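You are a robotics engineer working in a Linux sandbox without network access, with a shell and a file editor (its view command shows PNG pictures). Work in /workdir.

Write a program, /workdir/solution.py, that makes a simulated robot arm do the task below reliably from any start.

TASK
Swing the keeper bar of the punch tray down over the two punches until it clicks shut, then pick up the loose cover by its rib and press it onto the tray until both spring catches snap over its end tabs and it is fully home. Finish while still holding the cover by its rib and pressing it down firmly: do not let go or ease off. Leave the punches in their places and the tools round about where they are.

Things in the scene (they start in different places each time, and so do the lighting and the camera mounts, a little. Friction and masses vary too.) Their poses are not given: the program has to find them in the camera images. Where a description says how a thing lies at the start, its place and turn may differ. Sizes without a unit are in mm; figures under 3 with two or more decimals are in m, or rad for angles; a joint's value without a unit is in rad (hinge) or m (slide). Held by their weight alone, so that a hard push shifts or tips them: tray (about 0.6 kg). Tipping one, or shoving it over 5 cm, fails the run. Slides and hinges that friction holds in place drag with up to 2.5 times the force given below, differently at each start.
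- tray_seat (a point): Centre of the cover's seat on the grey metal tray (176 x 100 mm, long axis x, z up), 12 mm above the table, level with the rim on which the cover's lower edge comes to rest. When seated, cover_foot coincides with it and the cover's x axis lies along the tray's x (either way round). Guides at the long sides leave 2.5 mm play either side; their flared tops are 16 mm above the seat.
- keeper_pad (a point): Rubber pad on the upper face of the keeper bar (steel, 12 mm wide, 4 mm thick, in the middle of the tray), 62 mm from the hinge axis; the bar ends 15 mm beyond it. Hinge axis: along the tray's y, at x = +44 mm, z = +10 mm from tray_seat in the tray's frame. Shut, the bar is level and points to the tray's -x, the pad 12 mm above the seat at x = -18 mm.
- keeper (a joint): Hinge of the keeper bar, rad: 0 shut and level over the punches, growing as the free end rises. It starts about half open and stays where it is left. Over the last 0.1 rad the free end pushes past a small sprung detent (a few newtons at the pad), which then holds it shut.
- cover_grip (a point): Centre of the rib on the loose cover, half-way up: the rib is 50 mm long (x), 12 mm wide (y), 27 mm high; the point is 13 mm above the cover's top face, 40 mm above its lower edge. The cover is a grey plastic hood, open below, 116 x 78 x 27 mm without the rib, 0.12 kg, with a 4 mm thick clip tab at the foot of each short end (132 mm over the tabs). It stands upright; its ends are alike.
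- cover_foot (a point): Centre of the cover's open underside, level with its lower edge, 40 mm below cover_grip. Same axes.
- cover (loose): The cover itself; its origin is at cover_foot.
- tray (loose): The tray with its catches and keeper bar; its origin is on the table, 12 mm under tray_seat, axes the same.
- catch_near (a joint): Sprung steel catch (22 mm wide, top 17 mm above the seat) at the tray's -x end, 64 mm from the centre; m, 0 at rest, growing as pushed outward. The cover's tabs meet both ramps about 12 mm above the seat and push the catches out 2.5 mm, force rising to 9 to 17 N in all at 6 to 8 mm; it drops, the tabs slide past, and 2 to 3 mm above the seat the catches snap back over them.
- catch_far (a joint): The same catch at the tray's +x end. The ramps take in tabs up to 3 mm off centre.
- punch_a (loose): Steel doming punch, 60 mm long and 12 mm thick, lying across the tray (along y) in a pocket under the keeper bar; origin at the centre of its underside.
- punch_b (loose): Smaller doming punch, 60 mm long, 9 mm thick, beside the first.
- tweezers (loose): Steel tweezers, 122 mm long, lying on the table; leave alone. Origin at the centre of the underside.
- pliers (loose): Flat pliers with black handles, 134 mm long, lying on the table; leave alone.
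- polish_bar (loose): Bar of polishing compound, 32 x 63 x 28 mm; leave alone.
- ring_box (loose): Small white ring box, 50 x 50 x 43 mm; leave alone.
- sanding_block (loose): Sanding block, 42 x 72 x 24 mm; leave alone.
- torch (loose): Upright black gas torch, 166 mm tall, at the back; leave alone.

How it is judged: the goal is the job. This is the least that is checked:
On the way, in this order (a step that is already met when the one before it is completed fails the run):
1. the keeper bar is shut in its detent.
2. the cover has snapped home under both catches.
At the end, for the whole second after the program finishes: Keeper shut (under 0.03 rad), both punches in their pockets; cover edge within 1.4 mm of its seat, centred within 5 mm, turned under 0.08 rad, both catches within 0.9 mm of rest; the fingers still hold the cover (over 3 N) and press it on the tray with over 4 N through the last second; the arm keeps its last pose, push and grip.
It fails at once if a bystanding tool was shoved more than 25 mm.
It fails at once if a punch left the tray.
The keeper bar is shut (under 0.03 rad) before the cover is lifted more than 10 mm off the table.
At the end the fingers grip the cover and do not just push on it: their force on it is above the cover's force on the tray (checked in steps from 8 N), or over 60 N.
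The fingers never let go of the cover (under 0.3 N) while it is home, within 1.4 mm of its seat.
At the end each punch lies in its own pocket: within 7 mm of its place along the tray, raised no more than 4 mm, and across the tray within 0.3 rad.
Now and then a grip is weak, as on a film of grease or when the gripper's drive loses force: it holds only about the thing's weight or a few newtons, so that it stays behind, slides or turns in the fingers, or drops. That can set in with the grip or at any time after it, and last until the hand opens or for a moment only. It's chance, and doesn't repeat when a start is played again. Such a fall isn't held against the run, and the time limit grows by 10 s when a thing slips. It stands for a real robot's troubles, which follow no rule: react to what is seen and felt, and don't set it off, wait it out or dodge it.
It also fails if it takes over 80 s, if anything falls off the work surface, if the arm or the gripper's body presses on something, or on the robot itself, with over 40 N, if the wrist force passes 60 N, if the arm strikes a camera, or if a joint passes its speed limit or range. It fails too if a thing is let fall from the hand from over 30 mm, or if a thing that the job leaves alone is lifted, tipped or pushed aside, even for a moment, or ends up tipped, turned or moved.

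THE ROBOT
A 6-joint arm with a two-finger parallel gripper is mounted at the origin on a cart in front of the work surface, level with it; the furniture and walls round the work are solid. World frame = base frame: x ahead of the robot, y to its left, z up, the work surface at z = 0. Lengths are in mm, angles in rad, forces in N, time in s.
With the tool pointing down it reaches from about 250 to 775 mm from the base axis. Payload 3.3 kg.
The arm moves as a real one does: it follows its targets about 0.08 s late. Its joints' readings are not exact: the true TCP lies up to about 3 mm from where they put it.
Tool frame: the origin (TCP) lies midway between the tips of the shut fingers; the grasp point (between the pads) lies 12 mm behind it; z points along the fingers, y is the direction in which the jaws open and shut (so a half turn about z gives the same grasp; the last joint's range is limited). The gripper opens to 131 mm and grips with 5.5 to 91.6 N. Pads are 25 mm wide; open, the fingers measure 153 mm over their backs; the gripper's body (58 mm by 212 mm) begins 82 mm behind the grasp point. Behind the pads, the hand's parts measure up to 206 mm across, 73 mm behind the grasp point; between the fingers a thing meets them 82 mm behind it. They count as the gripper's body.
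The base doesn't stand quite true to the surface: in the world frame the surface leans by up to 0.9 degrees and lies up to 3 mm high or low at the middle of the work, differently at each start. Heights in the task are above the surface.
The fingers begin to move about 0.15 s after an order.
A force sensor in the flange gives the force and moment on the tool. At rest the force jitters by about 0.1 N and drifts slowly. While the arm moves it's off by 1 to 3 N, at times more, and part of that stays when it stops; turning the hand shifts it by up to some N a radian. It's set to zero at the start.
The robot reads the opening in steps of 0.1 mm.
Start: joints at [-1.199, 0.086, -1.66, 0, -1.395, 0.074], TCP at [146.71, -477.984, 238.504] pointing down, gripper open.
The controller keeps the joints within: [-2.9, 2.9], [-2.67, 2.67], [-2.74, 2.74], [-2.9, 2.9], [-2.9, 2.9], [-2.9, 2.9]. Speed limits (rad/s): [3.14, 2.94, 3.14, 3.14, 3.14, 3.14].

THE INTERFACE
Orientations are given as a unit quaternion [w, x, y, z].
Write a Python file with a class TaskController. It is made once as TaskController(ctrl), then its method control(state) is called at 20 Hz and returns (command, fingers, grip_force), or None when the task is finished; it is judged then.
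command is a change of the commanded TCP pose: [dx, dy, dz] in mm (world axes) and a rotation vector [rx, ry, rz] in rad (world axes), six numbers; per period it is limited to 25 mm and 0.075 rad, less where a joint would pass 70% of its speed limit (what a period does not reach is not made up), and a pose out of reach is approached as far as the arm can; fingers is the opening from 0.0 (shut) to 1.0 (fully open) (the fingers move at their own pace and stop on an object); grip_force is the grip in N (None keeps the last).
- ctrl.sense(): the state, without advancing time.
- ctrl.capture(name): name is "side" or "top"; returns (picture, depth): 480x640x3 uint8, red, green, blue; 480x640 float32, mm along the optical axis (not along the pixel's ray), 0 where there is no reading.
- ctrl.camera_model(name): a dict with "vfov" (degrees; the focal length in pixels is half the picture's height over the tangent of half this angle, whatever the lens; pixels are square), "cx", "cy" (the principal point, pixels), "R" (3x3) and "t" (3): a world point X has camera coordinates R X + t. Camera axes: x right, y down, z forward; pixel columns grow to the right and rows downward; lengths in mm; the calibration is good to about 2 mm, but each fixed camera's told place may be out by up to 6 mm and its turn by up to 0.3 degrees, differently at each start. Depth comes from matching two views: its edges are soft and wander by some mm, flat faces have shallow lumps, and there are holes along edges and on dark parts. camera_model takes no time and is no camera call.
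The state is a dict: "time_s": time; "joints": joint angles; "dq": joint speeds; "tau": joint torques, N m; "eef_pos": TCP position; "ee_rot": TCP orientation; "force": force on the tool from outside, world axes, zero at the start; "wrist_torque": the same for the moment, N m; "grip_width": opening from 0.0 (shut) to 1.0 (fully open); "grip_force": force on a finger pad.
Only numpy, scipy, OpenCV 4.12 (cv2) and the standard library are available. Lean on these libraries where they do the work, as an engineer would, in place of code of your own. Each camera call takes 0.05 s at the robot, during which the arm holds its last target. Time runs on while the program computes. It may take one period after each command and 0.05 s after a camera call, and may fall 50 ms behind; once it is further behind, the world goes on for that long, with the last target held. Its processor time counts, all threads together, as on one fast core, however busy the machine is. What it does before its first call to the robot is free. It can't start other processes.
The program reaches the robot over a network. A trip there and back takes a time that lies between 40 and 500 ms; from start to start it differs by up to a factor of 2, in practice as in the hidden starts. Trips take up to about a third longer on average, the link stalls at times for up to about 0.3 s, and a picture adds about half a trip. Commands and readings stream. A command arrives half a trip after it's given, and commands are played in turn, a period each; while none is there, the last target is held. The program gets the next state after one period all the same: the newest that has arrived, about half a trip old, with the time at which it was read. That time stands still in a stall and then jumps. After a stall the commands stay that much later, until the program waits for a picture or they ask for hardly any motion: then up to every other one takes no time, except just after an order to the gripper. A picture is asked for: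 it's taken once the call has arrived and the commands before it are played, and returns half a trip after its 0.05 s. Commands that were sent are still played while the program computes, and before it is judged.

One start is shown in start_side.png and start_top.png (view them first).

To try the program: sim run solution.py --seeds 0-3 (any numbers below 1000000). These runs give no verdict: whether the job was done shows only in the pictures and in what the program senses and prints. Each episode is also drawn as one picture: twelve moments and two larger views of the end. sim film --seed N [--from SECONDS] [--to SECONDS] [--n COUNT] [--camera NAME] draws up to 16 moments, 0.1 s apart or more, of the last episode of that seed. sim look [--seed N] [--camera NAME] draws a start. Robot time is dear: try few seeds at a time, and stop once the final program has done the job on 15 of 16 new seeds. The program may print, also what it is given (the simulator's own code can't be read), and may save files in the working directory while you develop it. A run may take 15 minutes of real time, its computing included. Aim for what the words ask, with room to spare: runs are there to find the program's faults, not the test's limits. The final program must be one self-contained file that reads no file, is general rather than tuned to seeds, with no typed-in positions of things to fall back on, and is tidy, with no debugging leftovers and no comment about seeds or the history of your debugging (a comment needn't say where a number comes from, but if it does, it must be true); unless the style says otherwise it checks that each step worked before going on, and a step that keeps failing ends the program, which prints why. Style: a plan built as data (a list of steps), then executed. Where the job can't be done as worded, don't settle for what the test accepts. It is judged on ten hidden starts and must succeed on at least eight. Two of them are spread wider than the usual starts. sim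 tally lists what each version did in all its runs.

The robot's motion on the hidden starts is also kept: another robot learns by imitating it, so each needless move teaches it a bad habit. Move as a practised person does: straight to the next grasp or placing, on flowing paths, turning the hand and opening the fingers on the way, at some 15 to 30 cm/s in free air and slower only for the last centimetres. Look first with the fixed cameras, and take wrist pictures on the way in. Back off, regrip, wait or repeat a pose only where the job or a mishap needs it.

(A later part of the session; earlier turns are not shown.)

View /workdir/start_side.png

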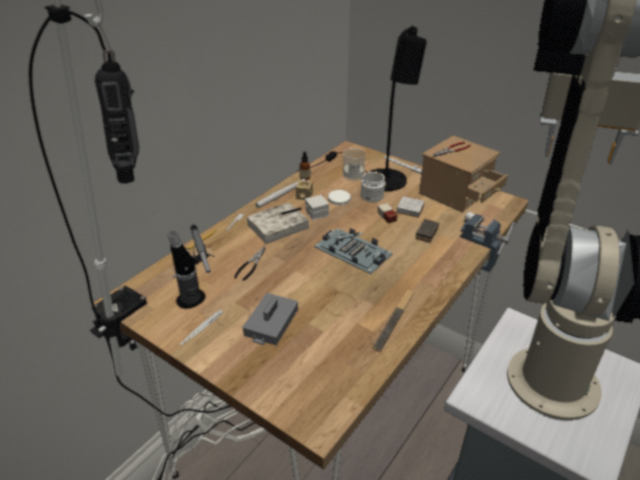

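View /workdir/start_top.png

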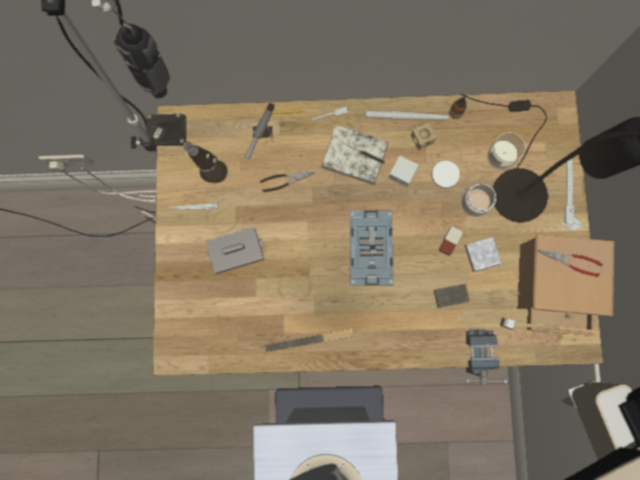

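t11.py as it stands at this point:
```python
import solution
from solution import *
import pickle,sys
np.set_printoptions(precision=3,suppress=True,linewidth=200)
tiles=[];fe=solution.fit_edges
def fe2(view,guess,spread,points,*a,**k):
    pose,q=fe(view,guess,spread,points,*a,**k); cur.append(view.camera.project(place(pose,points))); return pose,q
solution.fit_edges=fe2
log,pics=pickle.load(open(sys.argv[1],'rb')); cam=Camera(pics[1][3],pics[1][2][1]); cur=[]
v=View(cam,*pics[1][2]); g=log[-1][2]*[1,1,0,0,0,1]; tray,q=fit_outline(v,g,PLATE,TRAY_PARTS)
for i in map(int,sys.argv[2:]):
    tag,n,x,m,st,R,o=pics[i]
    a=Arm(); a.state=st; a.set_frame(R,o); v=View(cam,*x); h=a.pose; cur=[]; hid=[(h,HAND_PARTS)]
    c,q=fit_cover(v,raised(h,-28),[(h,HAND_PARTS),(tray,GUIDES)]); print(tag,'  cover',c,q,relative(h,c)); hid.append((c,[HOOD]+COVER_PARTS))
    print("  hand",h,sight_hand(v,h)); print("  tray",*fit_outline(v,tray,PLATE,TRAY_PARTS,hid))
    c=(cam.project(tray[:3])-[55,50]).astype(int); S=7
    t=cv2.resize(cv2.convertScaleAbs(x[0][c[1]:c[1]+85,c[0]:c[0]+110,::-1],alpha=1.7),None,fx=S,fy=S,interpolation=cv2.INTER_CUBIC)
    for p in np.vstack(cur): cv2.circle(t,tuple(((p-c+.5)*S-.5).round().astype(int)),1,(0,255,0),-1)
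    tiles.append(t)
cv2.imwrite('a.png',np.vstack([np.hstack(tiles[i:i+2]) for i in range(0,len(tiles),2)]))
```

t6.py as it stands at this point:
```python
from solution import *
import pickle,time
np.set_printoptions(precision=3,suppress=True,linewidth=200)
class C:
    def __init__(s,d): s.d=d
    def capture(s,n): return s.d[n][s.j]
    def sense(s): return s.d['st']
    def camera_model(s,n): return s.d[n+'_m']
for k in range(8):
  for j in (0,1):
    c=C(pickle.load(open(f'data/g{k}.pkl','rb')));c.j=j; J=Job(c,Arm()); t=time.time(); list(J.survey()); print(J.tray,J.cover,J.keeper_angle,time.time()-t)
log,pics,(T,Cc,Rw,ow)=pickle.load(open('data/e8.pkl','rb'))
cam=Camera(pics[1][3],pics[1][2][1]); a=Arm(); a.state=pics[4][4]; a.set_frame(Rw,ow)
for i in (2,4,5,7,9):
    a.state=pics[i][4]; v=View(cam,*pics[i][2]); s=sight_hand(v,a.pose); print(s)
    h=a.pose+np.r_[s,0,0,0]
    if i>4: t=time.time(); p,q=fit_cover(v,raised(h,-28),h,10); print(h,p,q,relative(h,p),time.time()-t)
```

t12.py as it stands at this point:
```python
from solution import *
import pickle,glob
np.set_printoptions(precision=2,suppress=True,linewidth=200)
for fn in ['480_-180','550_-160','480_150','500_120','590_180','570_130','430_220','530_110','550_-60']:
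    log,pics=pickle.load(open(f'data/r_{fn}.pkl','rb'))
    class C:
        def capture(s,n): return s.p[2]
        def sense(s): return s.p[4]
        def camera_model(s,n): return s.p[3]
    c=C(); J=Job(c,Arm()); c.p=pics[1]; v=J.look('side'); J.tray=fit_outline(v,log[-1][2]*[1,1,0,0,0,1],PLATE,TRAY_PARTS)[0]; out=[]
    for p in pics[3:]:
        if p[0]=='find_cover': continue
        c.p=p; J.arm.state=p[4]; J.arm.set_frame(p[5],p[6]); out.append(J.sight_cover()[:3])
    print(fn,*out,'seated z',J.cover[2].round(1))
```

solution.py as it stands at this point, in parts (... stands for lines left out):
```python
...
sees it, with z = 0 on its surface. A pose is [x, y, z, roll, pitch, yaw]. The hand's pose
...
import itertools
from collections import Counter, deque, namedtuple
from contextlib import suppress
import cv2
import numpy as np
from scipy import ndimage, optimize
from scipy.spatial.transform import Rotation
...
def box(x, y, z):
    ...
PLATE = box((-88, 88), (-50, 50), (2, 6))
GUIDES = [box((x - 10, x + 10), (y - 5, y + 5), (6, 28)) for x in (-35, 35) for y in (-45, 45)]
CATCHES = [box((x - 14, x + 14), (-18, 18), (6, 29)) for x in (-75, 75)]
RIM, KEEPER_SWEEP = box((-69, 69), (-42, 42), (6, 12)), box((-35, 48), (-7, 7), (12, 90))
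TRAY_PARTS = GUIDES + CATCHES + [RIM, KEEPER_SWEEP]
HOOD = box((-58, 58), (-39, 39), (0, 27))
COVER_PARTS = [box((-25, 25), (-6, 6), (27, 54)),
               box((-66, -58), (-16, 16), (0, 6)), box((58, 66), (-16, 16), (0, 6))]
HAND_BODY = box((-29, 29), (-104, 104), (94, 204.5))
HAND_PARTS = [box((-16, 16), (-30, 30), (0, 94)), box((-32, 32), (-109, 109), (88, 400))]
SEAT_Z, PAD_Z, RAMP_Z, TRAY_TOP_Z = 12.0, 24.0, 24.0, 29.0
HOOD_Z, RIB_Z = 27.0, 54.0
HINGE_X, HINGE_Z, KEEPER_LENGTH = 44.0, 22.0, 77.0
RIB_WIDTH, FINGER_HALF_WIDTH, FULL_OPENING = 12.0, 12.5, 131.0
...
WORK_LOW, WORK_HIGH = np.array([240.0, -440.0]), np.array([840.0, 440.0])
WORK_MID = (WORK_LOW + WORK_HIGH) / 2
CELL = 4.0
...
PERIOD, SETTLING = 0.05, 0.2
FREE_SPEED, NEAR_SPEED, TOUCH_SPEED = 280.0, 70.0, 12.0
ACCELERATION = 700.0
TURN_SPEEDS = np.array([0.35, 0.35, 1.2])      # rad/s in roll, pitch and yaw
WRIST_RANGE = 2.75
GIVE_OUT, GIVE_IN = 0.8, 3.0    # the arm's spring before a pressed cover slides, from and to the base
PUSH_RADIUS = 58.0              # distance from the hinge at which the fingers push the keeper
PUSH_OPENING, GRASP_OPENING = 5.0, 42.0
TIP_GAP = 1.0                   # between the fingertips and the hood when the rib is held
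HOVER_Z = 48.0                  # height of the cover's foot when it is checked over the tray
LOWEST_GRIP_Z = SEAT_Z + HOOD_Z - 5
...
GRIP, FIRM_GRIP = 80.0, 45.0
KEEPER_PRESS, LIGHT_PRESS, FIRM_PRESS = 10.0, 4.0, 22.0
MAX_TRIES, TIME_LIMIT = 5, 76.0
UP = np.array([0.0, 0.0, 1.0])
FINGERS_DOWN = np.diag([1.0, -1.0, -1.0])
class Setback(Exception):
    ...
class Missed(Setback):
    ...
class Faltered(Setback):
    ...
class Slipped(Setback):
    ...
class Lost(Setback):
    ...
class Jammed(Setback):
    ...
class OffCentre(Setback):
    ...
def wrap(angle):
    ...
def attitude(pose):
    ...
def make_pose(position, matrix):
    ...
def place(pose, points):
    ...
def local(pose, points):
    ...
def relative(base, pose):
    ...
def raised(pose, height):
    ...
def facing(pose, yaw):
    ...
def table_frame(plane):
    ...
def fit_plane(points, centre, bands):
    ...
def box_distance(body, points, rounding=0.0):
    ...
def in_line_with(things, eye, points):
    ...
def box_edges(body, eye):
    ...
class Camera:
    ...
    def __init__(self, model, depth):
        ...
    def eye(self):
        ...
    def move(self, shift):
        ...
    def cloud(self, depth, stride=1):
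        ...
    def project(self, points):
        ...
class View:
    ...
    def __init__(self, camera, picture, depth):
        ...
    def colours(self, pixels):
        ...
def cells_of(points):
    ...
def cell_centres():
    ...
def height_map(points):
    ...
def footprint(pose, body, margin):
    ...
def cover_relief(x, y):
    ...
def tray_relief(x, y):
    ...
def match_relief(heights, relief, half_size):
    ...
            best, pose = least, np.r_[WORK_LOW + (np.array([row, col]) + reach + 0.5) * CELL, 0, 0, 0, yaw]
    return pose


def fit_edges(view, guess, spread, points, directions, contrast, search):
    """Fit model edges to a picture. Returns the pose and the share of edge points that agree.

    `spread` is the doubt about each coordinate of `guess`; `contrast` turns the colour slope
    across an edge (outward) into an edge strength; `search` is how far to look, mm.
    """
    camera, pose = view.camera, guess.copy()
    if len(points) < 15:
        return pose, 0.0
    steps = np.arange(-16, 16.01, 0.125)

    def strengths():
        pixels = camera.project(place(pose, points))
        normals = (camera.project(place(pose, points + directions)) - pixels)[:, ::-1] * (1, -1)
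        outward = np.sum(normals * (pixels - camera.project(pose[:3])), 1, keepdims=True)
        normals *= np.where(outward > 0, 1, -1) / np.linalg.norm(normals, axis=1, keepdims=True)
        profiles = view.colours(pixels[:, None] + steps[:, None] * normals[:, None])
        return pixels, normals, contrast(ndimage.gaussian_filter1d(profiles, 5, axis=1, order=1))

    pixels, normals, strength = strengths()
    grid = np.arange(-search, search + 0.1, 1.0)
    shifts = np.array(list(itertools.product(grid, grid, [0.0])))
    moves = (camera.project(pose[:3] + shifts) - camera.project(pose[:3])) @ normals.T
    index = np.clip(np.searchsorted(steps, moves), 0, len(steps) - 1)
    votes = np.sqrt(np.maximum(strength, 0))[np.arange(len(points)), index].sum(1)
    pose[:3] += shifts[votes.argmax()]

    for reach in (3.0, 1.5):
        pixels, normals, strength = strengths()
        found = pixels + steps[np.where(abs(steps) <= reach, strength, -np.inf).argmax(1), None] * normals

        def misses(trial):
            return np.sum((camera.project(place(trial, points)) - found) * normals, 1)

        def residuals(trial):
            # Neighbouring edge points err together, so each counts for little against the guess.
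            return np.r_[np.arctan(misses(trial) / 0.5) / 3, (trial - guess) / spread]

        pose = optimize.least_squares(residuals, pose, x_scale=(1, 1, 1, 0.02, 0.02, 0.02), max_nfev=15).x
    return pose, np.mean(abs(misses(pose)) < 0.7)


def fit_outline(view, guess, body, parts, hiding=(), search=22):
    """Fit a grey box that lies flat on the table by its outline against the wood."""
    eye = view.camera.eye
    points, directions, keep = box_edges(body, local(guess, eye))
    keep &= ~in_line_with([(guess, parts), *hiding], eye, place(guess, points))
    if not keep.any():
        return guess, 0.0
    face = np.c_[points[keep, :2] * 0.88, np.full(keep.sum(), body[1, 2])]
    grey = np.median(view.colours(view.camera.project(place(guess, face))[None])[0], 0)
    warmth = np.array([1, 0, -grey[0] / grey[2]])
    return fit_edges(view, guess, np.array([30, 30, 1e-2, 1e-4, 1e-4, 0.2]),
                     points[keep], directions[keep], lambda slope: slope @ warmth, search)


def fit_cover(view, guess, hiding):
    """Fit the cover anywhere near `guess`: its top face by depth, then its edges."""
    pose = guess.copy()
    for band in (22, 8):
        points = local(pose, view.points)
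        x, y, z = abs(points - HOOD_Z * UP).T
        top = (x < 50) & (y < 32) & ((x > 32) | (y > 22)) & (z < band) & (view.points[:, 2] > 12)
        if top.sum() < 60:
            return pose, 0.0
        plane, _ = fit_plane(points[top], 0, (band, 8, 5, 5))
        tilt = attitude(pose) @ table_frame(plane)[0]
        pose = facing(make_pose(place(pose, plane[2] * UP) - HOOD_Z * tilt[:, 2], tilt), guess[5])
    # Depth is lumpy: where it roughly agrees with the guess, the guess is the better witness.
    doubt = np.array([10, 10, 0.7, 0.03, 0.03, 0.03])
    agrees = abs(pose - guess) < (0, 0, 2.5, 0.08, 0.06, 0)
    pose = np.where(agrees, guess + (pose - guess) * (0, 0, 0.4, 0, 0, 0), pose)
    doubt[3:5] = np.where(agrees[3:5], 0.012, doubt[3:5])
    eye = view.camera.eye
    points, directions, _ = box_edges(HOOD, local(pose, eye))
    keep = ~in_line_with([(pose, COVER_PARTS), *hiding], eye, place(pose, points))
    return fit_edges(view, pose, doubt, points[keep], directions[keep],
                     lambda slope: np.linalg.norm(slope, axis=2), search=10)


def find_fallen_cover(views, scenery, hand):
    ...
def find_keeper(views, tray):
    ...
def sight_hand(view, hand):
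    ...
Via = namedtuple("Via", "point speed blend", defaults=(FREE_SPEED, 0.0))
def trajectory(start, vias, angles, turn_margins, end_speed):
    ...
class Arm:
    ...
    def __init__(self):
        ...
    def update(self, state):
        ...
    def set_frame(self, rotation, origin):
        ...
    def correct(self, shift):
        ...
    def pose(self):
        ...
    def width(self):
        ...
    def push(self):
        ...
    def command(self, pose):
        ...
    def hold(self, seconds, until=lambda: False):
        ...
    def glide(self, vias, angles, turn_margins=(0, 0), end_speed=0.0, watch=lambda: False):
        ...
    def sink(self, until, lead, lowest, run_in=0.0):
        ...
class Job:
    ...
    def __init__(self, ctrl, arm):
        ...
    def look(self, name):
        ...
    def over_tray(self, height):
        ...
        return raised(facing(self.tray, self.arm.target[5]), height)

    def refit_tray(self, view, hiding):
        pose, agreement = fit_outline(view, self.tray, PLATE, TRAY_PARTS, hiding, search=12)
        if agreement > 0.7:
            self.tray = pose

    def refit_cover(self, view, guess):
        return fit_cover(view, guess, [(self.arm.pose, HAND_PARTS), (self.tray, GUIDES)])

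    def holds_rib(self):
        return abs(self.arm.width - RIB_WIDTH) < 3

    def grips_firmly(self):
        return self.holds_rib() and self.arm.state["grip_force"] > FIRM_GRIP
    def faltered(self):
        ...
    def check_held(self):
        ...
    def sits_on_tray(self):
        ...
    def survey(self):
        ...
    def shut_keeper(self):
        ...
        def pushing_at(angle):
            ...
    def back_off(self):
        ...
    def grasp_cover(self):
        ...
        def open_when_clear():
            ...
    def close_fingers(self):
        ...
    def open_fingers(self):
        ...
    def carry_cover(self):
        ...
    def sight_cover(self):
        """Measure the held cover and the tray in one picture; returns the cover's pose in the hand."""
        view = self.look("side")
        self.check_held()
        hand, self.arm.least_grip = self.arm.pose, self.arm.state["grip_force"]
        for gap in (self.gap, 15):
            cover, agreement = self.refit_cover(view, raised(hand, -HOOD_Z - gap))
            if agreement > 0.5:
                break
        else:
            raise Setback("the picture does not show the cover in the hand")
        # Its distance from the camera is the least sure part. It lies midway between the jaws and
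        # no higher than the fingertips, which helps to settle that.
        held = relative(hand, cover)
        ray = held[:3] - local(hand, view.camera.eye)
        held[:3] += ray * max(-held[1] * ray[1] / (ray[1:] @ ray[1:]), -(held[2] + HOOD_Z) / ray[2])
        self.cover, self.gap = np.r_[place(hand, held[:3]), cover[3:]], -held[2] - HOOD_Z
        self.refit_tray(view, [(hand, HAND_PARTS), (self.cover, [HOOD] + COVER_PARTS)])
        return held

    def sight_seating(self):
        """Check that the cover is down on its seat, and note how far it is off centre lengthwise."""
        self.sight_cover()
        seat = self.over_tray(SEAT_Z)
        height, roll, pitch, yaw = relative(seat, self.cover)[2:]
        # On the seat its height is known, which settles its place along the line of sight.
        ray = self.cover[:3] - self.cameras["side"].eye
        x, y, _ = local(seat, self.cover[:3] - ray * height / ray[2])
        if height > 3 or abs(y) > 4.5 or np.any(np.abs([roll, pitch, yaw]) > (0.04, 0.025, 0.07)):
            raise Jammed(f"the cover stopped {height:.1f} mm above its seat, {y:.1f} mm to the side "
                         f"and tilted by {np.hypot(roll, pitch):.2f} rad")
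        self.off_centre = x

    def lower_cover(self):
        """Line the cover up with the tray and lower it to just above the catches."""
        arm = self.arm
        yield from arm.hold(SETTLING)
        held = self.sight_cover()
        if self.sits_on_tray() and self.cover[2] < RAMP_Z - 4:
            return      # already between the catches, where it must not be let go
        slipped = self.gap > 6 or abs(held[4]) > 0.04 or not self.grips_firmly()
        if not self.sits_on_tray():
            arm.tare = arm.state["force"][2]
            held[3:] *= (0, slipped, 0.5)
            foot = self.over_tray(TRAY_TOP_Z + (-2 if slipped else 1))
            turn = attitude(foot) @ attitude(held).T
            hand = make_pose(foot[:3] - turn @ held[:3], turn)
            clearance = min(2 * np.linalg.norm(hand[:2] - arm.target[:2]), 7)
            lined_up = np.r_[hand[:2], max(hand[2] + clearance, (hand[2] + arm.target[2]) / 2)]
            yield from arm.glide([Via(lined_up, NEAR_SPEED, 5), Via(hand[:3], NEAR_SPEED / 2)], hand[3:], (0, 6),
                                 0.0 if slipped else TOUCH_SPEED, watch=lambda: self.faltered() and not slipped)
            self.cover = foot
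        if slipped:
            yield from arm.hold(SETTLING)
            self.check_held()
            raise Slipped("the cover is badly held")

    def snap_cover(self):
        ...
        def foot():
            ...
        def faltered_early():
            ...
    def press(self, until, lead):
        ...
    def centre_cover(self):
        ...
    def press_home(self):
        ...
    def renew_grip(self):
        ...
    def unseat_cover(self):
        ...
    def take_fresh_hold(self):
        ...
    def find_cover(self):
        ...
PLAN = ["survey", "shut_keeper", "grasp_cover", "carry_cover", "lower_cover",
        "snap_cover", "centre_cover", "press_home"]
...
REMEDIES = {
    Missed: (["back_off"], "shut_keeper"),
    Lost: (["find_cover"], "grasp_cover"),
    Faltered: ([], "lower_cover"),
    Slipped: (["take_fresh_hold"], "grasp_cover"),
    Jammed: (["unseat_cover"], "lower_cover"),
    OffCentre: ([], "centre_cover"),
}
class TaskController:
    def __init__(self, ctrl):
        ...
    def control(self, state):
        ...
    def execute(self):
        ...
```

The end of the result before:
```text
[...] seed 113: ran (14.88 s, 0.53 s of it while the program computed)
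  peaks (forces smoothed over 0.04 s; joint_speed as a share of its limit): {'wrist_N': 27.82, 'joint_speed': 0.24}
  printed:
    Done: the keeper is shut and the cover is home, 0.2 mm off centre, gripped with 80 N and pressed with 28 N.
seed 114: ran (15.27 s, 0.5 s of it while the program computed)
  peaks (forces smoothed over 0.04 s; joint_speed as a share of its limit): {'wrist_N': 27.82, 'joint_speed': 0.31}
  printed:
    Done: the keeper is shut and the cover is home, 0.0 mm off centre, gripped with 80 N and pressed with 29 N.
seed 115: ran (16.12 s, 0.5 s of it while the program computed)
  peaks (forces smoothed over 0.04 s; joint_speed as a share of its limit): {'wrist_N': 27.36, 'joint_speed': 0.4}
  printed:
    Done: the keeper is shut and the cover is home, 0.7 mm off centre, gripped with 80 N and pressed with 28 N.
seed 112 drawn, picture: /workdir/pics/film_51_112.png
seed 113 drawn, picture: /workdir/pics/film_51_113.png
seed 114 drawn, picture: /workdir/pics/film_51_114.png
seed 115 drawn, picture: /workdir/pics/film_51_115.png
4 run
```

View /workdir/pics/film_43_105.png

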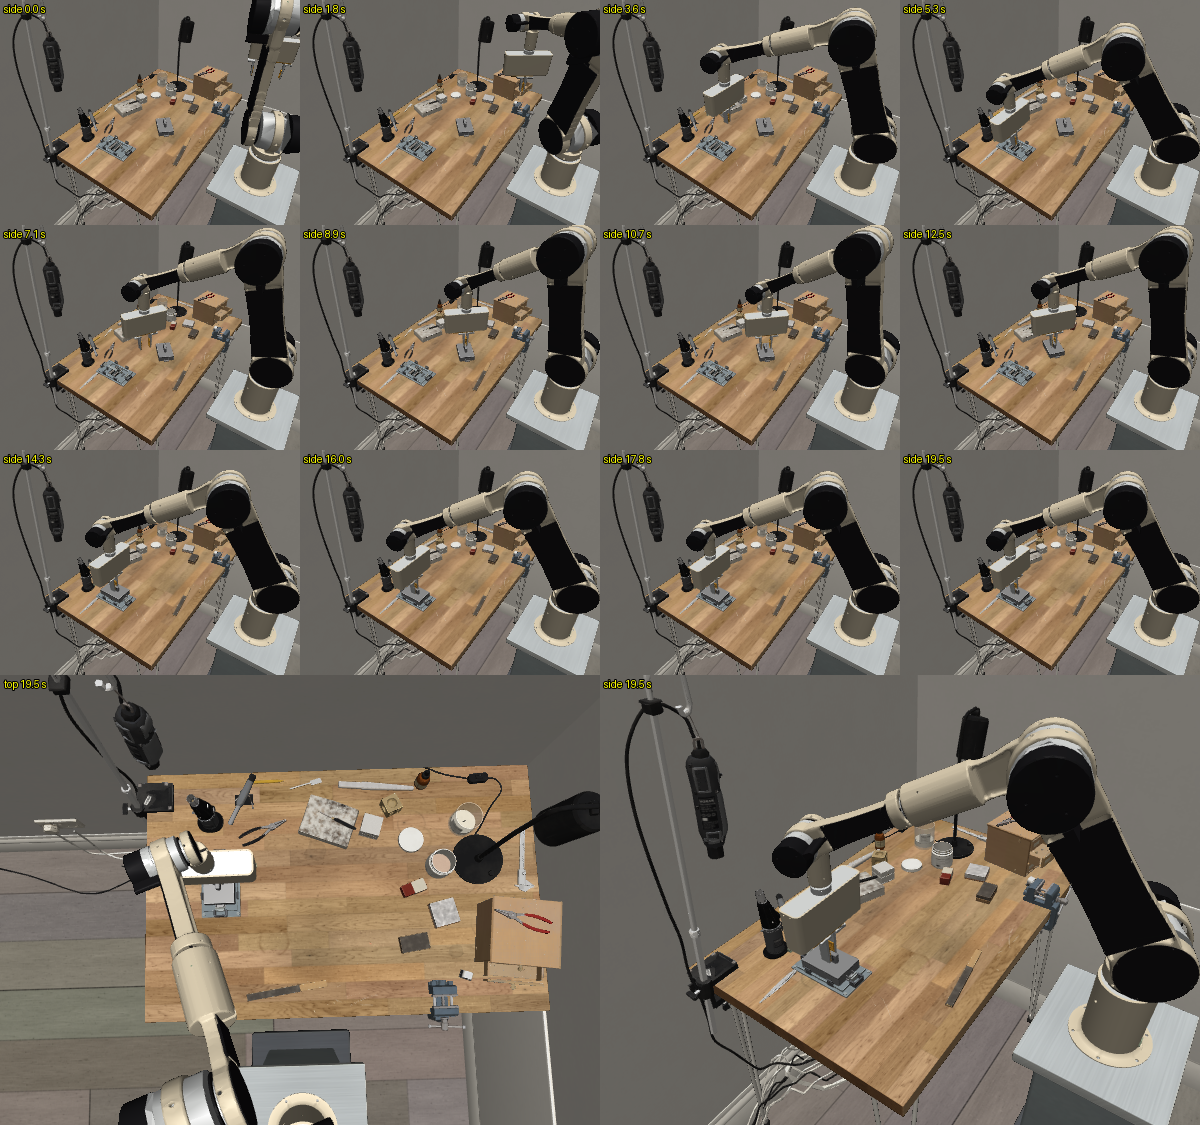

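```bash
cd /workdir; sim film --seed 110 --from 12 --to 21 --n 12 --camera side; cat solution.py devtail.py > dev.py; sim run dev.py --seeds 110-110
```

View /workdir/pics/film_47_110.png

```text
picture: /workdir/pics/part_0_110.png
seed 110: ran (22.98 s, 0.83 s of it while the program computed)
  peaks (forces smoothed over 0.04 s; joint_speed as a share of its limit): {'wrist_N': 33.32, 'joint_speed': 0.55}
  printed:
        find_keeper (array([ 502.764, -154.43 ,    0.   ,   -0.   ,    0.   ,    0.006]), np.float64(0.66))
    survey 0.0-0.6 hand [ 155.547 -480.219  240.736   -0.011    0.006   -1.273] push 0.2 gap 1.0 tray [ 502.764 -154.43     0.006]
        sight_hand [1.538 0.138 2.249]
    shut_keeper 0.6-5.3 hand [ 503.51  -154.593   22.903    0.      -0.001    0.005] push 18.3 gap 1.0 tray [ 502.88  -154.267    0.004]
    grasp_cover 5.3-8.2 hand [498.79  188.873  28.38    0.002  -0.002  -1.021] push 10.3 gap 1.0 tray [ 502.88  -154.267    0.004]
    carry_cover 8.2-10.3 hand [ 503.858 -149.745   86.383   -0.004   -0.005    0.002] push -0.3 gap 1.0 tray [ 502.88  -154.267    0.004]
        fit_cover (array([ 501.657, -154.373,   49.793,   -0.003,    0.001,    0.018]), np.float64(0.65625))
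    lower_cover 10.3-11.2 hand [ 505.428 -154.979   65.197   -0.      -0.002   -0.002] push -0.5 gap 0.7 tray [ 502.84  -154.285    0.004]
        fit_cover (array([ 503.678, -161.734,   11.163,    0.004,   -0.003,    0.003]), np.float64(0.7766990291262136))
    snap_cover 11.2-14.3 hand [ 505.226 -154.455   38.995    0.      -0.001   -0.003] push 9.1 gap 0.0 tray [ 497.998 -155.095    0.014]
    centre_cover 14.3-14.3 hand [ 505.226 -154.455   38.995    0.      -0.001   -0.003] push 9.1 gap 0.0 tray [ 497.998 -155.095    0.014]
        fit_cover (array([ 503.7  , -161.252,   11.579,    0.004,   -0.004,    0.002]), np.float64(0.7843137254901961))
    press_home 14.3-14.9 hand [ 505.55  -154.651   38.691   -0.      -0.002   -0.003] push 24.1 gap 0.0 tray [ 498.442 -155.191    0.013]
    press_home: the cover stopped -0.3 mm above its seat, -5.6 mm to the side and tilted by 0.01 rad.
    unseat_cover 14.9-16.1 hand [ 503.723 -154.027   41.107    0.001    0.002   -0.003] push -4.6 gap 0.0 tray [ 498.442 -155.191    0.013]
        fit_cover (array([ 502.33 , -160.262,   15.639,    0.004,   -0.002,    0.002]), np.float64(0.8018867924528302))
    lower_cover 16.1-17.1 hand [ 502.438 -151.681   60.597   -0.      -0.002   -0.002] push 0.5 gap 0.0 tray [ 498.701 -156.479    0.   ]
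        fit_cover (array([ 499.879, -158.214,   12.331,    0.003,   -0.003,    0.004]), np.float64(0.8543689320388349))
    snap_cover 17.1-19.6 hand [ 501.524 -150.921   39.753   -0.      -0.002   -0.002] push 4.2 gap 0.0 tray [ 495.298 -153.244    0.037]
    centre_cover 19.6-19.6 hand [ 501.524 -150.921   39.753   -0.      -0.002   -0.002] push 4.2 gap 0.0 tray [ 495.298 -153.244    0.037]
        fit_cover (array([ 500.011, -157.554,   11.666,    0.003,   -0.004,    0.002]), np.float64(0.8155339805825242))
        seating x 4.37
    press_home 19.6-20.4 hand [ 501.705 -151.032   38.724   -0.001   -0.002   -0.002] push 25.5 gap 0.0 tray [ 495.291 -153.252    0.036]
    press_home: the cover is 4.4 mm off centre.
    centre_cover 20.4-21.3 hand [ 498.811 -150.413   38.704   -0.002   -0.007   -0.   ] push 25.8 gap 0.0 tray [ 495.291 -153.252    0.036]
        fit_cover (array([ 497.575, -157.145,   11.358,    0.002,   -0.008,    0.007]), np.float64(0.7169811320754716))
        seating x 1.76
    press_home 21.3-21.6 hand [ 498.754 -150.396   38.705   -0.002   -0.007   -0.   ] push 25.6 gap 0.0 tray [ 495.289 -153.185    0.036]
    Done: the keeper is shut and the cover is home, 1.8 mm off centre, gripped with 85 N and pressed with 26 N.
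    data/r_500_-150.pkl grip 85.36250421996556 cover [ 497.355 -156.747   11.707    0.002   -0.008    0.007]
seed 110 drawn, picture: /workdir/pics/film_52_110.png
1 run
```

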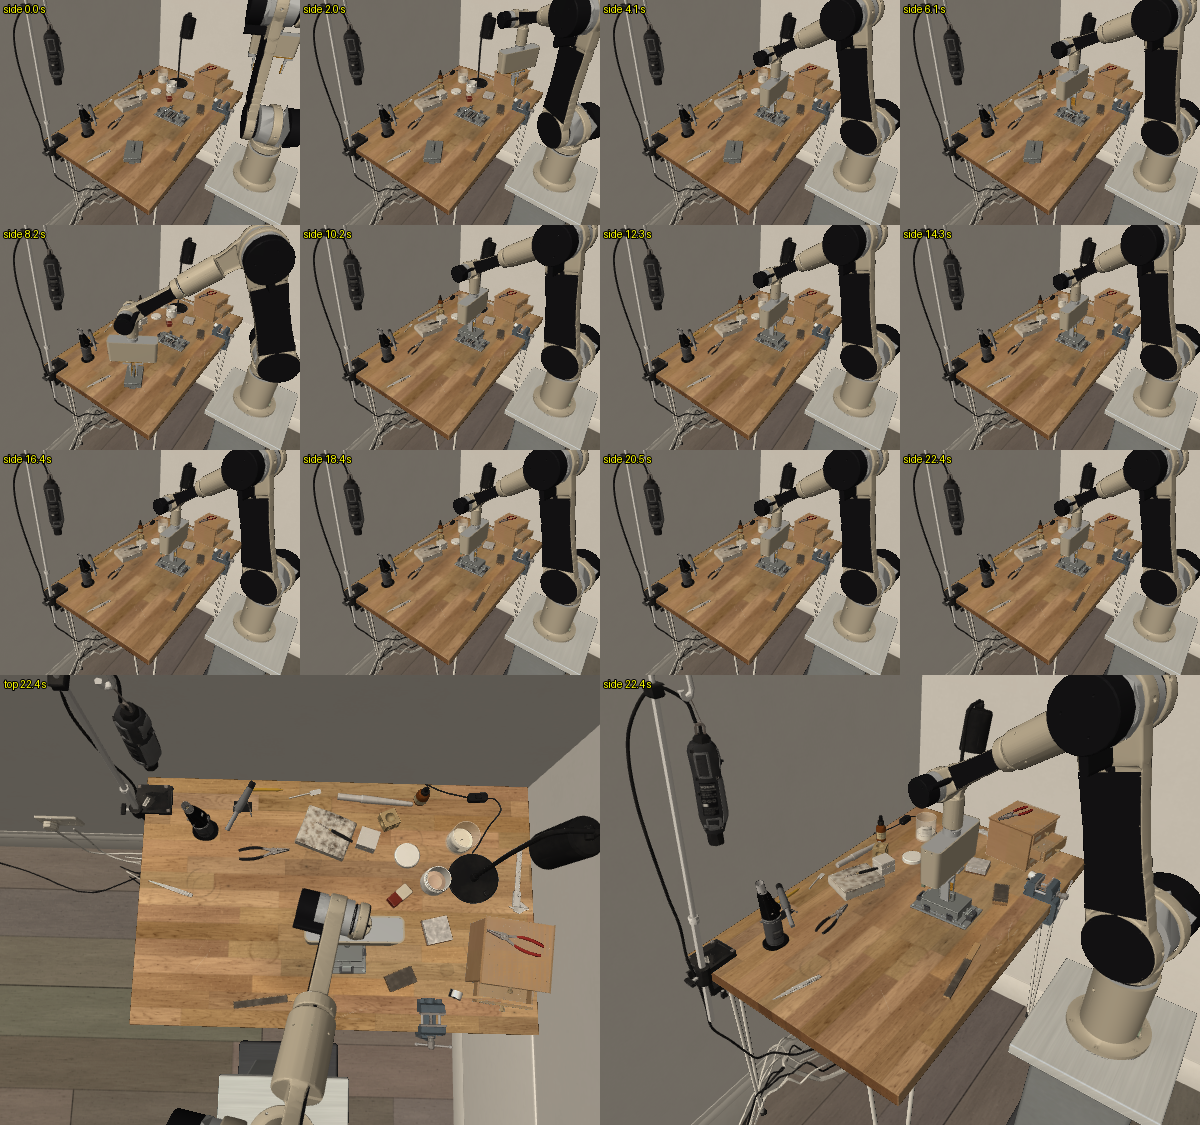

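```bash
cd /workdir; python3 t11.py data/r_500_-150.pkl 3 4 6 9
```

View /workdir/a.png

```text
lower_cover   cover [ 501.657 -154.373   49.793   -0.003    0.001    0.018] 0.65625 [ -2.314  -0.239 -27.807  -0.003   0.003   0.013]
  hand [ 503.908 -154.101   77.604   -0.001   -0.002    0.005] [-2.028 -1.71   0.576]
  tray [ 502.824 -154.29    -0.      -0.       0.       0.003] 1.0
snap_cover   cover [ 503.816 -161.966   10.977    0.004   -0.003    0.003] 0.7884615384615384 [ -1.412  -7.524 -28.014   0.004  -0.002   0.007]
  hand [ 505.226 -154.455   38.995    0.      -0.001   -0.003] [-0.895 -0.41   0.124]
  tray [ 497.993 -155.113   -0.      -0.       0.       0.013] 1.0
lower_cover   cover [ 502.685 -160.922   15.048    0.004   -0.002    0.001] 0.8073394495412844 [ -1.996  -6.688 -27.718   0.004  -0.002   0.004]
  hand [ 504.708 -154.246   42.768    0.       0.      -0.003] [-0.681  0.019  0.008]
  tray [ 498.7   -156.478    0.      -0.       0.       0.   ] 1.0
press_home   cover [ 497.998 -158.112   10.763    0.002   -0.009    0.006] 0.6875 [ -0.941  -7.664 -27.951   0.004  -0.002   0.006]
  hand [ 498.754 -150.396   38.705   -0.002   -0.007   -0.   ] [-0.364 -0.214 -0.488]
  tray [ 495.291 -153.189   -0.      -0.       0.       0.035] 1.0
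```

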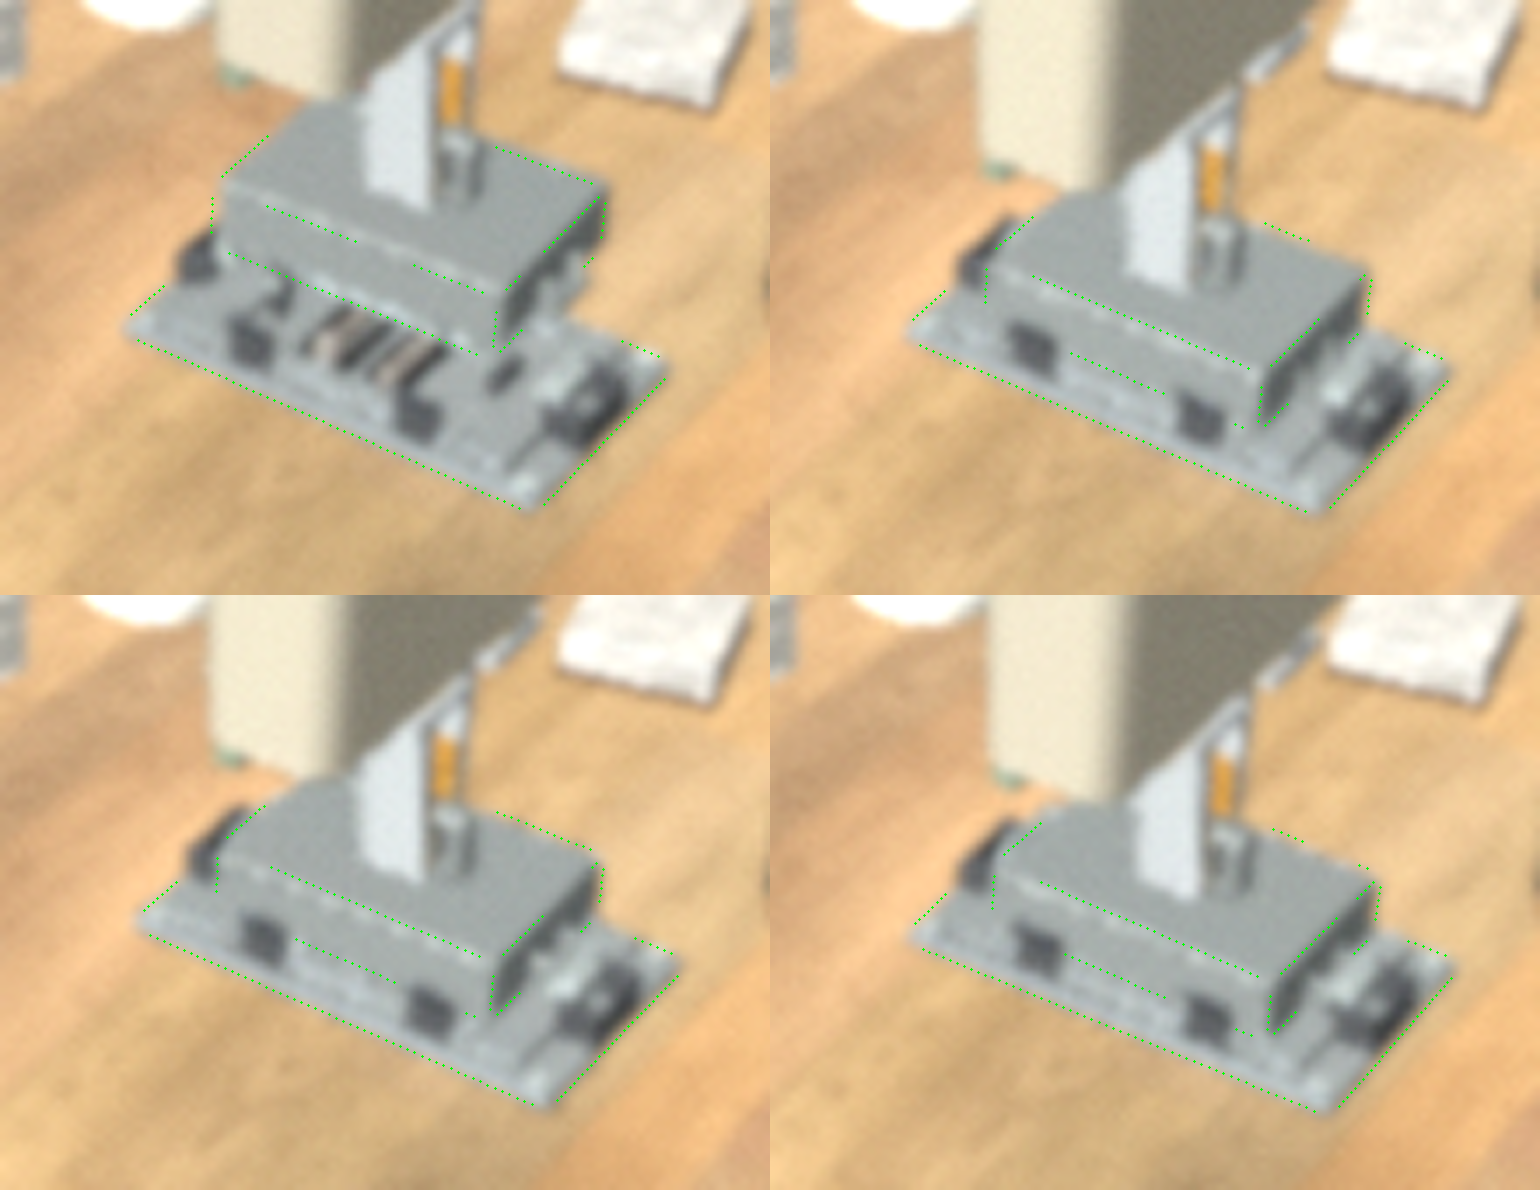

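```bash
cd /workdir; cp solution.py v1.py; python3 - <<'E'
s=open('solution.py').read()
def R(a,b):
    global s
    assert s.count(a)==1,a
    s=s.replace(a,b)
R('''    `spread` is the doubt about each coordinate of `guess`; `contrast` turns the colour slope
    across an edge (outward) into an edge strength; `search` is how far to look, mm.
''','''    `spread` is the doubt about `guess` along and about its own axes; `contrast` turns the colour
    slope across an edge (outward) into an edge strength; `search` is how far to look in x and y.
''')
R("""    grid = np.arange(-search, search + 0.1, 1.0)
    shifts = np.array(list(itertools.product(grid, grid, [0.0])))
""","""    grids = [np.arange(-reach, reach + 0.1, 1.0) for reach in search]
    shifts = np.array(list(itertools.product(*grids, [0.0]))) @ attitude(guess).T
""")
R("""        found = pixels + steps[np.where(abs(steps) <= reach, strength, -np.inf).argmax(1), None] * normals
""","""        strength = np.where(abs(steps) <= reach, strength, -np.inf)
        found = pixels + steps[strength.argmax(1), None] * normals
        weight = np.clip(strength.max(1) / max(np.percentile(strength.max(1), 75), 1e-6), 0.1, 1)
""")
R("""            return np.r_[np.arctan(misses(trial) / 0.5) / 3, (trial - guess) / spread]
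""","""            change = np.r_[local(guess, trial[:3]), trial[3:] - guess[3:]]
            return np.r_[weight * np.arctan(misses(trial) / 0.5) / 2.5, change / spread]
""")
R("np.mean(abs(misses(pose)) < 0.7)","np.average(abs(misses(pose)) < 0.7, weights=weight)")
R("lambda slope: slope @ warmth, search)","lambda slope: slope @ warmth, (search, search))")
R('''def fit_cover(view, guess, hiding):
    """Fit the cover anywhere near `guess`: its top face by depth, then its edges."""''','''def fit_cover(view, guess, hiding, side_doubt):
    """Fit the cover near `guess`: its top face by depth, then its edges."""''')
R("""    doubt = np.array([10, 10, 0.7, 0.03, 0.03, 0.03])
    agrees = abs(pose - guess) < (0, 0, 2.5, 0.08, 0.06, 0)
""","""    doubt = np.array([10, side_doubt, 0.8, 0.03, 0.03, 0.03])
    agrees = abs(pose - guess) < (np.inf, np.inf, 3, 0.08, 0.06, np.inf)
""")
R("axis=2), search=10)","axis=2), (10, 2 * side_doubt))")
R("""    def refit_cover(self, view, guess):
        return fit_cover(view, guess, [(self.arm.pose, HAND_PARTS), (self.tray, GUIDES)])
""","""    def refit_cover(self, view, guess, side_doubt=5.0):
        return fit_cover(view, guess, [(self.arm.pose, HAND_PARTS), (self.tray, GUIDES)], side_doubt)
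""")
R("""            cover, agreement = self.refit_cover(view, raised(hand, -HOOD_Z - gap))
""","""            # The jaws leave it free to slide and swing, but not to move sideways.
            cover, agreement = self.refit_cover(view, raised(hand, -HOOD_Z - gap), side_doubt=1.0)
""")
R("""        # Its distance from the camera is the least sure part. It lies midway between the jaws and
        # no higher than the fingertips, which helps to settle that.
""","""        # Its distance from the camera is the least sure part, but it is never above the fingertips.
""")
R("max(-held[1] * ray[1] / (ray[1:] @ ray[1:]), -(held[2] + HOOD_Z) / ray[2])","max(-(held[2] + HOOD_Z) / ray[2], 0)")
R("height, roll, pitch, yaw = relative(seat, self.cover)[2:]","height, roll, pitch = relative(seat, self.cover)[2:5]")
i=s.index("        # On the seat its height is known"); j=s.index("    def lower_cover")
s=s[:i]+'''        tilt = np.hypot(roll, pitch)
        if height > 3 or tilt > 0.03:
            raise Jammed(f"the cover stopped {height:.1f} mm above its seat, tilted by {tilt:.2f} rad")
        # On the seat its height is known, which settles its place along the line of sight.
        ray = self.cover[:3] - self.cameras["side"].eye
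        self.off_centre = local(seat, self.cover[:3] - ray * height / ray[2])[0]

'''+s[j:]
R("if self.sits_on_tray() and self.cover[2] < RAMP_Z - 4:","if self.cover[2] < RAMP_Z - 4 and np.hypot(*(self.cover - self.tray)[:2]) < 10:")
open('solution.py','w').write(s)
E
sed -i "s/for fn in \[/for fn in ['500_-150','560_130','530_220','470_110',/; s/if p\[0\]=='find_cover'/if p[0] in ('find_cover','take_fresh_hold','shut_keeper')/; s/out.append(J.sight_cover()\[:3\])/h=J.sight_cover(); out.append(np.r_[h[:3],h[4]*100].round(1))/" t12.py
sed -i "s/^    c=C(); J=Job(c,Arm());/    c=C(); J=Job(c,Arm()); f=J.refit_cover; Q=[]; J.refit_cover=lambda *a,**k:(lambda r:(Q.append(round(float(r[1]),2)),r)[1])(f(*a,**k));/; s/J.cover\[2\].round(1))/J.cover[2].round(1),Q)/" t12.py; python3 t12.py; python3 t6.py 2>&1| head -16
```

```text
500_-150 [ -2.2   0.  -27.8   0.3] [ -3.   -0.3 -27.7   0.2] [ -2.4  -0.3 -27.4   0.1] [ -3.3  -0.4 -27.1   0.2] [ -3.   -0.3 -27.3   0.2] [ -2.7  -0.5 -27.    0.2] [ -2.7  -0.5 -27.    0.2] seated z 11.7 [0.66, 0.65, 0.67, 0.59, 0.64, 0.58, 0.61]
560_130 [ -1.   -0.3 -36.1 -16.5] [ -1.8  -0.7 -28.1   0.6] [ -1.8  -0.6 -28.1   0.4] [ -1.9  -0.6 -28.2   0.1] [ -2.1  -0.4 -27.8   0.1] [ -2.1  -0.4 -27.8   0.1] seated z 12.1 [0.83, 0.98, 0.98, 0.99, 0.99, 0.96]
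530_220 [  1.8  -0.1 -28.5  -0.2] [  1.8  -0.2 -28.8   0.1] [  1.8  -1.3 -27.    0. ] [  1.6  -0.8 -27.    0.1] [  1.6  -0.9 -27.    0.1] [  1.6  -0.9 -27.    0.2] [  1.4  -0.8 -27.    0.2] seated z 11.8 [0.92, 0.97, 0.96, 0.96, 0.97, 0.96, 0.97]
470_110 [ -2.5  -1.3 -27.    0.1] [ -2.8  -1.  -27.   -0.2] [ -2.8  -1.  -27.   -0.2] [ -2.4  -1.4 -27.    0.1] [ -2.6  -1.3 -27.    0.2] [ -2.6  -1.2 -27.1   0.2] seated z 12.1 [0.95, 0.98, 0.96, 0.95, 0.86, 0.86]
480_-180 [ -2.7   0.3 -27.2  -0.1] [ -2.5   0.2 -27.   -0. ] [ -2.4   0.2 -27.1  -0.1] seated z 12.1 [0.76, 0.86, 0.84]
550_-160 [ -2.6   0.3 -29.    0. ] [ -1.7  -0.1 -28.4  -0.4] [ -2.4  -0.1 -28.    0. ] seated z 10.7 [0.91, 0.94, 0.95]
480_150 [ -1.8  -0.7 -27.9  -0.1] [ -1.8  -0.6 -27.9   0.1] [ -1.6  -0.6 -28.    0. ] seated z 11.7 [0.86, 0.93, 0.85]
500_120 [ -0.1  -0.8 -27.2   0.1] [  0.2  -0.6 -27.   -0. ] [  0.3  -0.5 -27.   -0.1] seated z 12.6 [0.94, 0.96, 0.96]
590_180 [ -3.3  -0.7 -28.1   0.1] [ -3.9  -0.4 -28.    0.1] [ -3.8  -0.2 -27.6   0.2] seated z 12.7 [0.91, 0.86, 0.92]
570_130 [ -1.9  -0.1 -28.   -0.1] [ -1.5  -0.2 -28.   -0.1] [ -1.2  -0.3 -28.2  -0.1] seated z 11.7 [0.88, 0.98, 0.97]
430_220 [ -0.6  -1.  -30.8   0.2] [ -0.8  -0.6 -30.7   0. ] [ -1.   -0.7 -30.5   0.1] seated z 12.3 [0.93, 0.81, 0.79]
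530_110 [  0.7  -1.3 -27.    0. ] [  0.7  -0.8 -27.    0.1] [  0.7  -0.8 -27.    0.1] seated z 11.7 [0.91, 0.94, 0.91]
550_-60 [  0.1  -0.2 -27.8   0.2] [ -0.2  -0.2 -27.5   0.2] [ -0.2  -0.2 -27.4   0.2] [ -0.3  -0.2 -27.5   0.3] seated z 12.2 [0.92, 0.86, 0.89, 0.89]
[575.95  109.907  -0.     -0.      0.      0.137] [ 549.58  -156.915   -0.       0.      -0.       0.97 ] 0.7000000000000001 0.2153463363647461
[575.928 109.863  -0.     -0.      0.      0.137] [ 549.589 -157.      -0.       0.      -0.       0.97 ] 0.64 0.20259618759155273
[499.954 239.028  -0.      0.      0.     -0.244] [556.221 -51.704  -0.     -0.      0.     -1.092] 0.7000000000000001 0.20485377311706543
[499.97  238.982  -0.      0.      0.     -0.244] [556.306 -51.847  -0.     -0.      0.     -1.092] 0.74 0.20430755615234375
[530.213 213.758  -0.      0.      0.      0.256] [449.058 -75.374   0.      0.     -0.      1.457] 0.64 0.19880914688110352
[530.295 213.782  -0.      0.      0.      0.257] [449.158 -75.38    0.      0.     -0.      1.457] 0.64 0.19774270057678223
[489.403  89.998  -0.      0.      0.     -0.251] [593.638 -73.682  -0.      0.      0.     -0.068] 0.64 0.20190691947937012
[489.302  90.032  -0.      0.      0.     -0.252] [593.411 -73.471  -0.      0.      0.     -0.069] 0.62 0.19773173332214355
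[ 535.294 -180.251   -0.      -0.       0.       0.266] [602.181 219.027  -0.      0.      0.     -0.573] 0.62 0.20363759994506836
[ 534.971 -179.579   -0.      -0.       0.       0.267] [601.867 219.532  -0.     -0.      0.     -0.573] 0.62 0.19965338706970215
[468.746 115.981  -0.      0.      0.     -0.037] [ 495.398 -135.07     0.      -0.       0.      -0.872] 0.8 0.20374798774719238
[468.622 116.173  -0.      0.      0.     -0.038] [ 495.291 -134.928    0.      -0.       0.      -0.871] 0.8 0.20271658897399902
[521.666 227.621  -0.      0.      0.     -0.078] [562.541 -38.766  -0.     -0.      0.     -1.473] 0.8200000000000001 0.20310258865356445
[521.87  227.453  -0.      0.      0.     -0.079] [562.678 -38.932  -0.     -0.      0.     -1.473] 0.8 0.20502114295959473
[569.786 128.664  -0.      0.      0.     -0.183] [508.984 -23.032  -0.     -0.      0.     -1.13 ] 0.76 0.21039819717407227
[569.638 128.812  -0.      0.      0.     -0.183] [508.826 -22.94    0.     -0.      0.     -1.131] 0.76 0.20703506469726562
```

```bash
cd /workdir; python3 - <<'E'
s=open('solution.py').read()
i=s.index("        for gap in (self.gap, 15):"); j=s.index('            raise Setback("the picture does not show')
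s=s[:i]+'''        # The jaws leave it free to slide down and to swing, but not to move sideways.
        cover, agreement = self.refit_cover(view, raised(hand, -HOOD_Z - self.gap), side_doubt=1.0)
        if agreement < 0.5:
            slid_down = self.refit_cover(view, raised(hand, -HOOD_Z - 15), side_doubt=1.0)
            cover, agreement = max((cover, agreement), slid_down, key=lambda fit: fit[1])
        if agreement < 0.35:
'''+s[j:]
open('solution.py','w').write(s)
E
F='grep -v -e survey -e find_keeper -e sight_hand -e drawn'
cat solution.py devtail.py > dev.py; (cat solution.py devtail.py f_drop.py; echo DIST=20) > devA.py
sim run dev.py --seeds 110-110 | $F; sim run devA.py --seeds 12-12 | $F
```

```text
seed 110: ran (17.37 s, 0.51 s of it while the program computed)
  peaks (forces smoothed over 0.04 s; joint_speed as a share of its limit): {'wrist_N': 24.53, 'joint_speed': 0.55}
  printed:
    shut_keeper 0.7-5.4 hand [ 502.876 -154.37    22.899    0.      -0.001    0.006] push 18.4 gap 1.0 tray [ 502.769 -154.271    0.005]
    grasp_cover 5.4-8.3 hand [498.715 188.876  28.39    0.001  -0.001  -1.021] push 7.0 gap 1.0 tray [ 502.769 -154.271    0.005]
    carry_cover 8.3-10.4 hand [ 503.742 -149.757   86.424   -0.005   -0.005    0.003] push 0.1 gap 1.0 tray [ 502.769 -154.271    0.005]
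        fit_cover (array([ 501.775, -154.127,   49.62 ,   -0.003,    0.001,    0.017]), np.float64(0.6663350673155435))
    lower_cover 10.4-11.3 hand [ 504.927 -154.864   65.052   -0.      -0.001    0.001] push -0.1 gap 1.0 tray [ 502.769 -154.238    0.006]
        fit_cover (array([ 501.885, -154.759,   11.641,    0.001,    0.002,    0.009]), np.float64(0.6237974563478234))
        seating x 4.22
    snap_cover 11.3-14.5 hand [ 504.722 -154.359   39.034    0.      -0.001    0.   ] push 9.5 gap 0.4 tray [ 497.458 -155.409    0.019]
    centre_cover 14.5-15.5 hand [ 501.999 -153.879   38.763   -0.002   -0.007    0.003] push 18.6 gap 0.4 tray [ 497.458 -155.409    0.019]
        fit_cover (array([ 499.099, -154.509,   11.857,   -0.   ,   -0.005,    0.005]), np.float64(0.648716904854882))
        seating x 1.48
    press_home 15.5-15.9 hand [ 501.991 -153.94    38.675   -0.002   -0.007    0.004] push 25.9 gap 0.0 tray [ 497.549 -155.29     0.019]
    Done: the keeper is shut and the cover is home, 1.5 mm off centre, gripped with 85 N and pressed with 26 N.
    data/r_500_-160.pkl grip 84.65429955876061 cover [ 499.226 -154.737   11.656   -0.      -0.005    0.005]
1 run
seed 12: ran (19.49 s, 0.64 s of it while the program computed)
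  peaks (forces smoothed over 0.04 s; joint_speed as a share of its limit): {'wrist_N': 23.95, 'joint_speed': 0.28}
  printed:
    shut_keeper 0.6-4.9 hand [ 548.055 -150.52    22.933   -0.      -0.001   -0.188] push 17.8 gap 1.0 tray [ 544.315 -155.264   -0.186]
    grasp_cover 4.9-7.8 hand [437.895 112.722  28.145   0.     -0.      1.3  ] push 6.3 gap 1.0 tray [ 544.315 -155.264   -0.186]
    INJECT drop
    carry_cover 7.8-10.0 hand [ 543.44  -155.289   78.73    -0.001    0.002   -0.185] push 0.1 gap 1.0 tray [ 544.315 -155.264   -0.186]
    carry_cover: the cover slipped out of the fingers.
        find_fallen_cover [ 544.671 -153.279   12.116    0.002    0.029    3.016]
        fit_cover (array([ 547.924, -156.077,   12.3  ,    0.   ,    0.026,    3.006]), np.float64(0.8140581385949902))
    find_cover 10.0-10.9 hand [ 544.779 -155.532  126.157   -0.      -0.003   -0.186] push -0.1 gap 1.0 tray [ 544.315 -155.264   -0.186]
    grasp_cover 10.9-12.2 hand [ 547.125 -156.288   40.308   -0.      -0.026   -0.136] push 6.5 gap 1.0 tray [ 544.315 -155.264   -0.186]
    carry_cover 12.2-12.8 hand [ 546.238 -156.099   68.391    0.002   -0.001   -0.187] push -4.5 gap 1.0 tray [ 544.315 -155.264   -0.186]
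        fit_cover (array([ 543.429, -155.791,   48.603,   -0.   ,    0.034,   -0.194]), np.float64(0.8029791749149109))
    lower_cover 12.8-13.7 hand [ 546.551 -156.287   66.187    0.      -0.002   -0.185] push 0.3 gap 1.9 tray [ 544.315 -155.264   -0.186]
        fit_cover (array([ 546.881, -156.378,   13.517,   -0.001,   -0.   ,   -0.177]), np.float64(0.927997669301506))
        seating x 6.58
    snap_cover 13.7-15.6 hand [ 546.633 -156.141   42.318   -0.      -0.002   -0.183] push 5.0 gap 1.8 tray [ 541.823 -154.553   -0.167]
    centre_cover 15.6-16.7 hand [ 539.59  -154.727   40.872   -0.001   -0.004   -0.182] push 15.8 gap 1.8 tray [ 541.823 -154.553   -0.167]
        fit_cover (array([ 539.808, -154.927,   11.951,   -0.003,   -0.004,   -0.171]), np.float64(0.9182755538101577))
        seating x 2.94
    press_home 16.7-17.1 hand [ 539.504 -154.825   40.546   -0.001   -0.004   -0.182] push 26.3 gap 1.6 tray [ 537.021 -153.51    -0.166]
    press_home: the cover is 2.9 mm off centre.
    centre_cover 17.1-17.8 hand [ 537.126 -154.339   40.188   -0.001   -0.006   -0.181] push 21.5 gap 1.6 tray [ 537.021 -153.51    -0.166]
        fit_cover (array([ 537.464, -154.347,   11.61 ,   -0.003,   -0.006,   -0.168]), np.float64(0.9391152128529945))
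        seating x 0.25
    press_home 17.8-18.1 hand [ 537.132 -154.329   40.144   -0.001   -0.007   -0.181] push 29.6 gap 1.5 tray [ 537.031 -153.454   -0.165]
    Done: the keeper is shut and the cover is home, 0.2 mm off centre, gripped with 80 N and pressed with 30 N.
    data/r_540_-150.pkl grip 80.00837087631226 cover [ 537.464 -154.347   11.61    -0.003   -0.006   -0.168]
1 run
```

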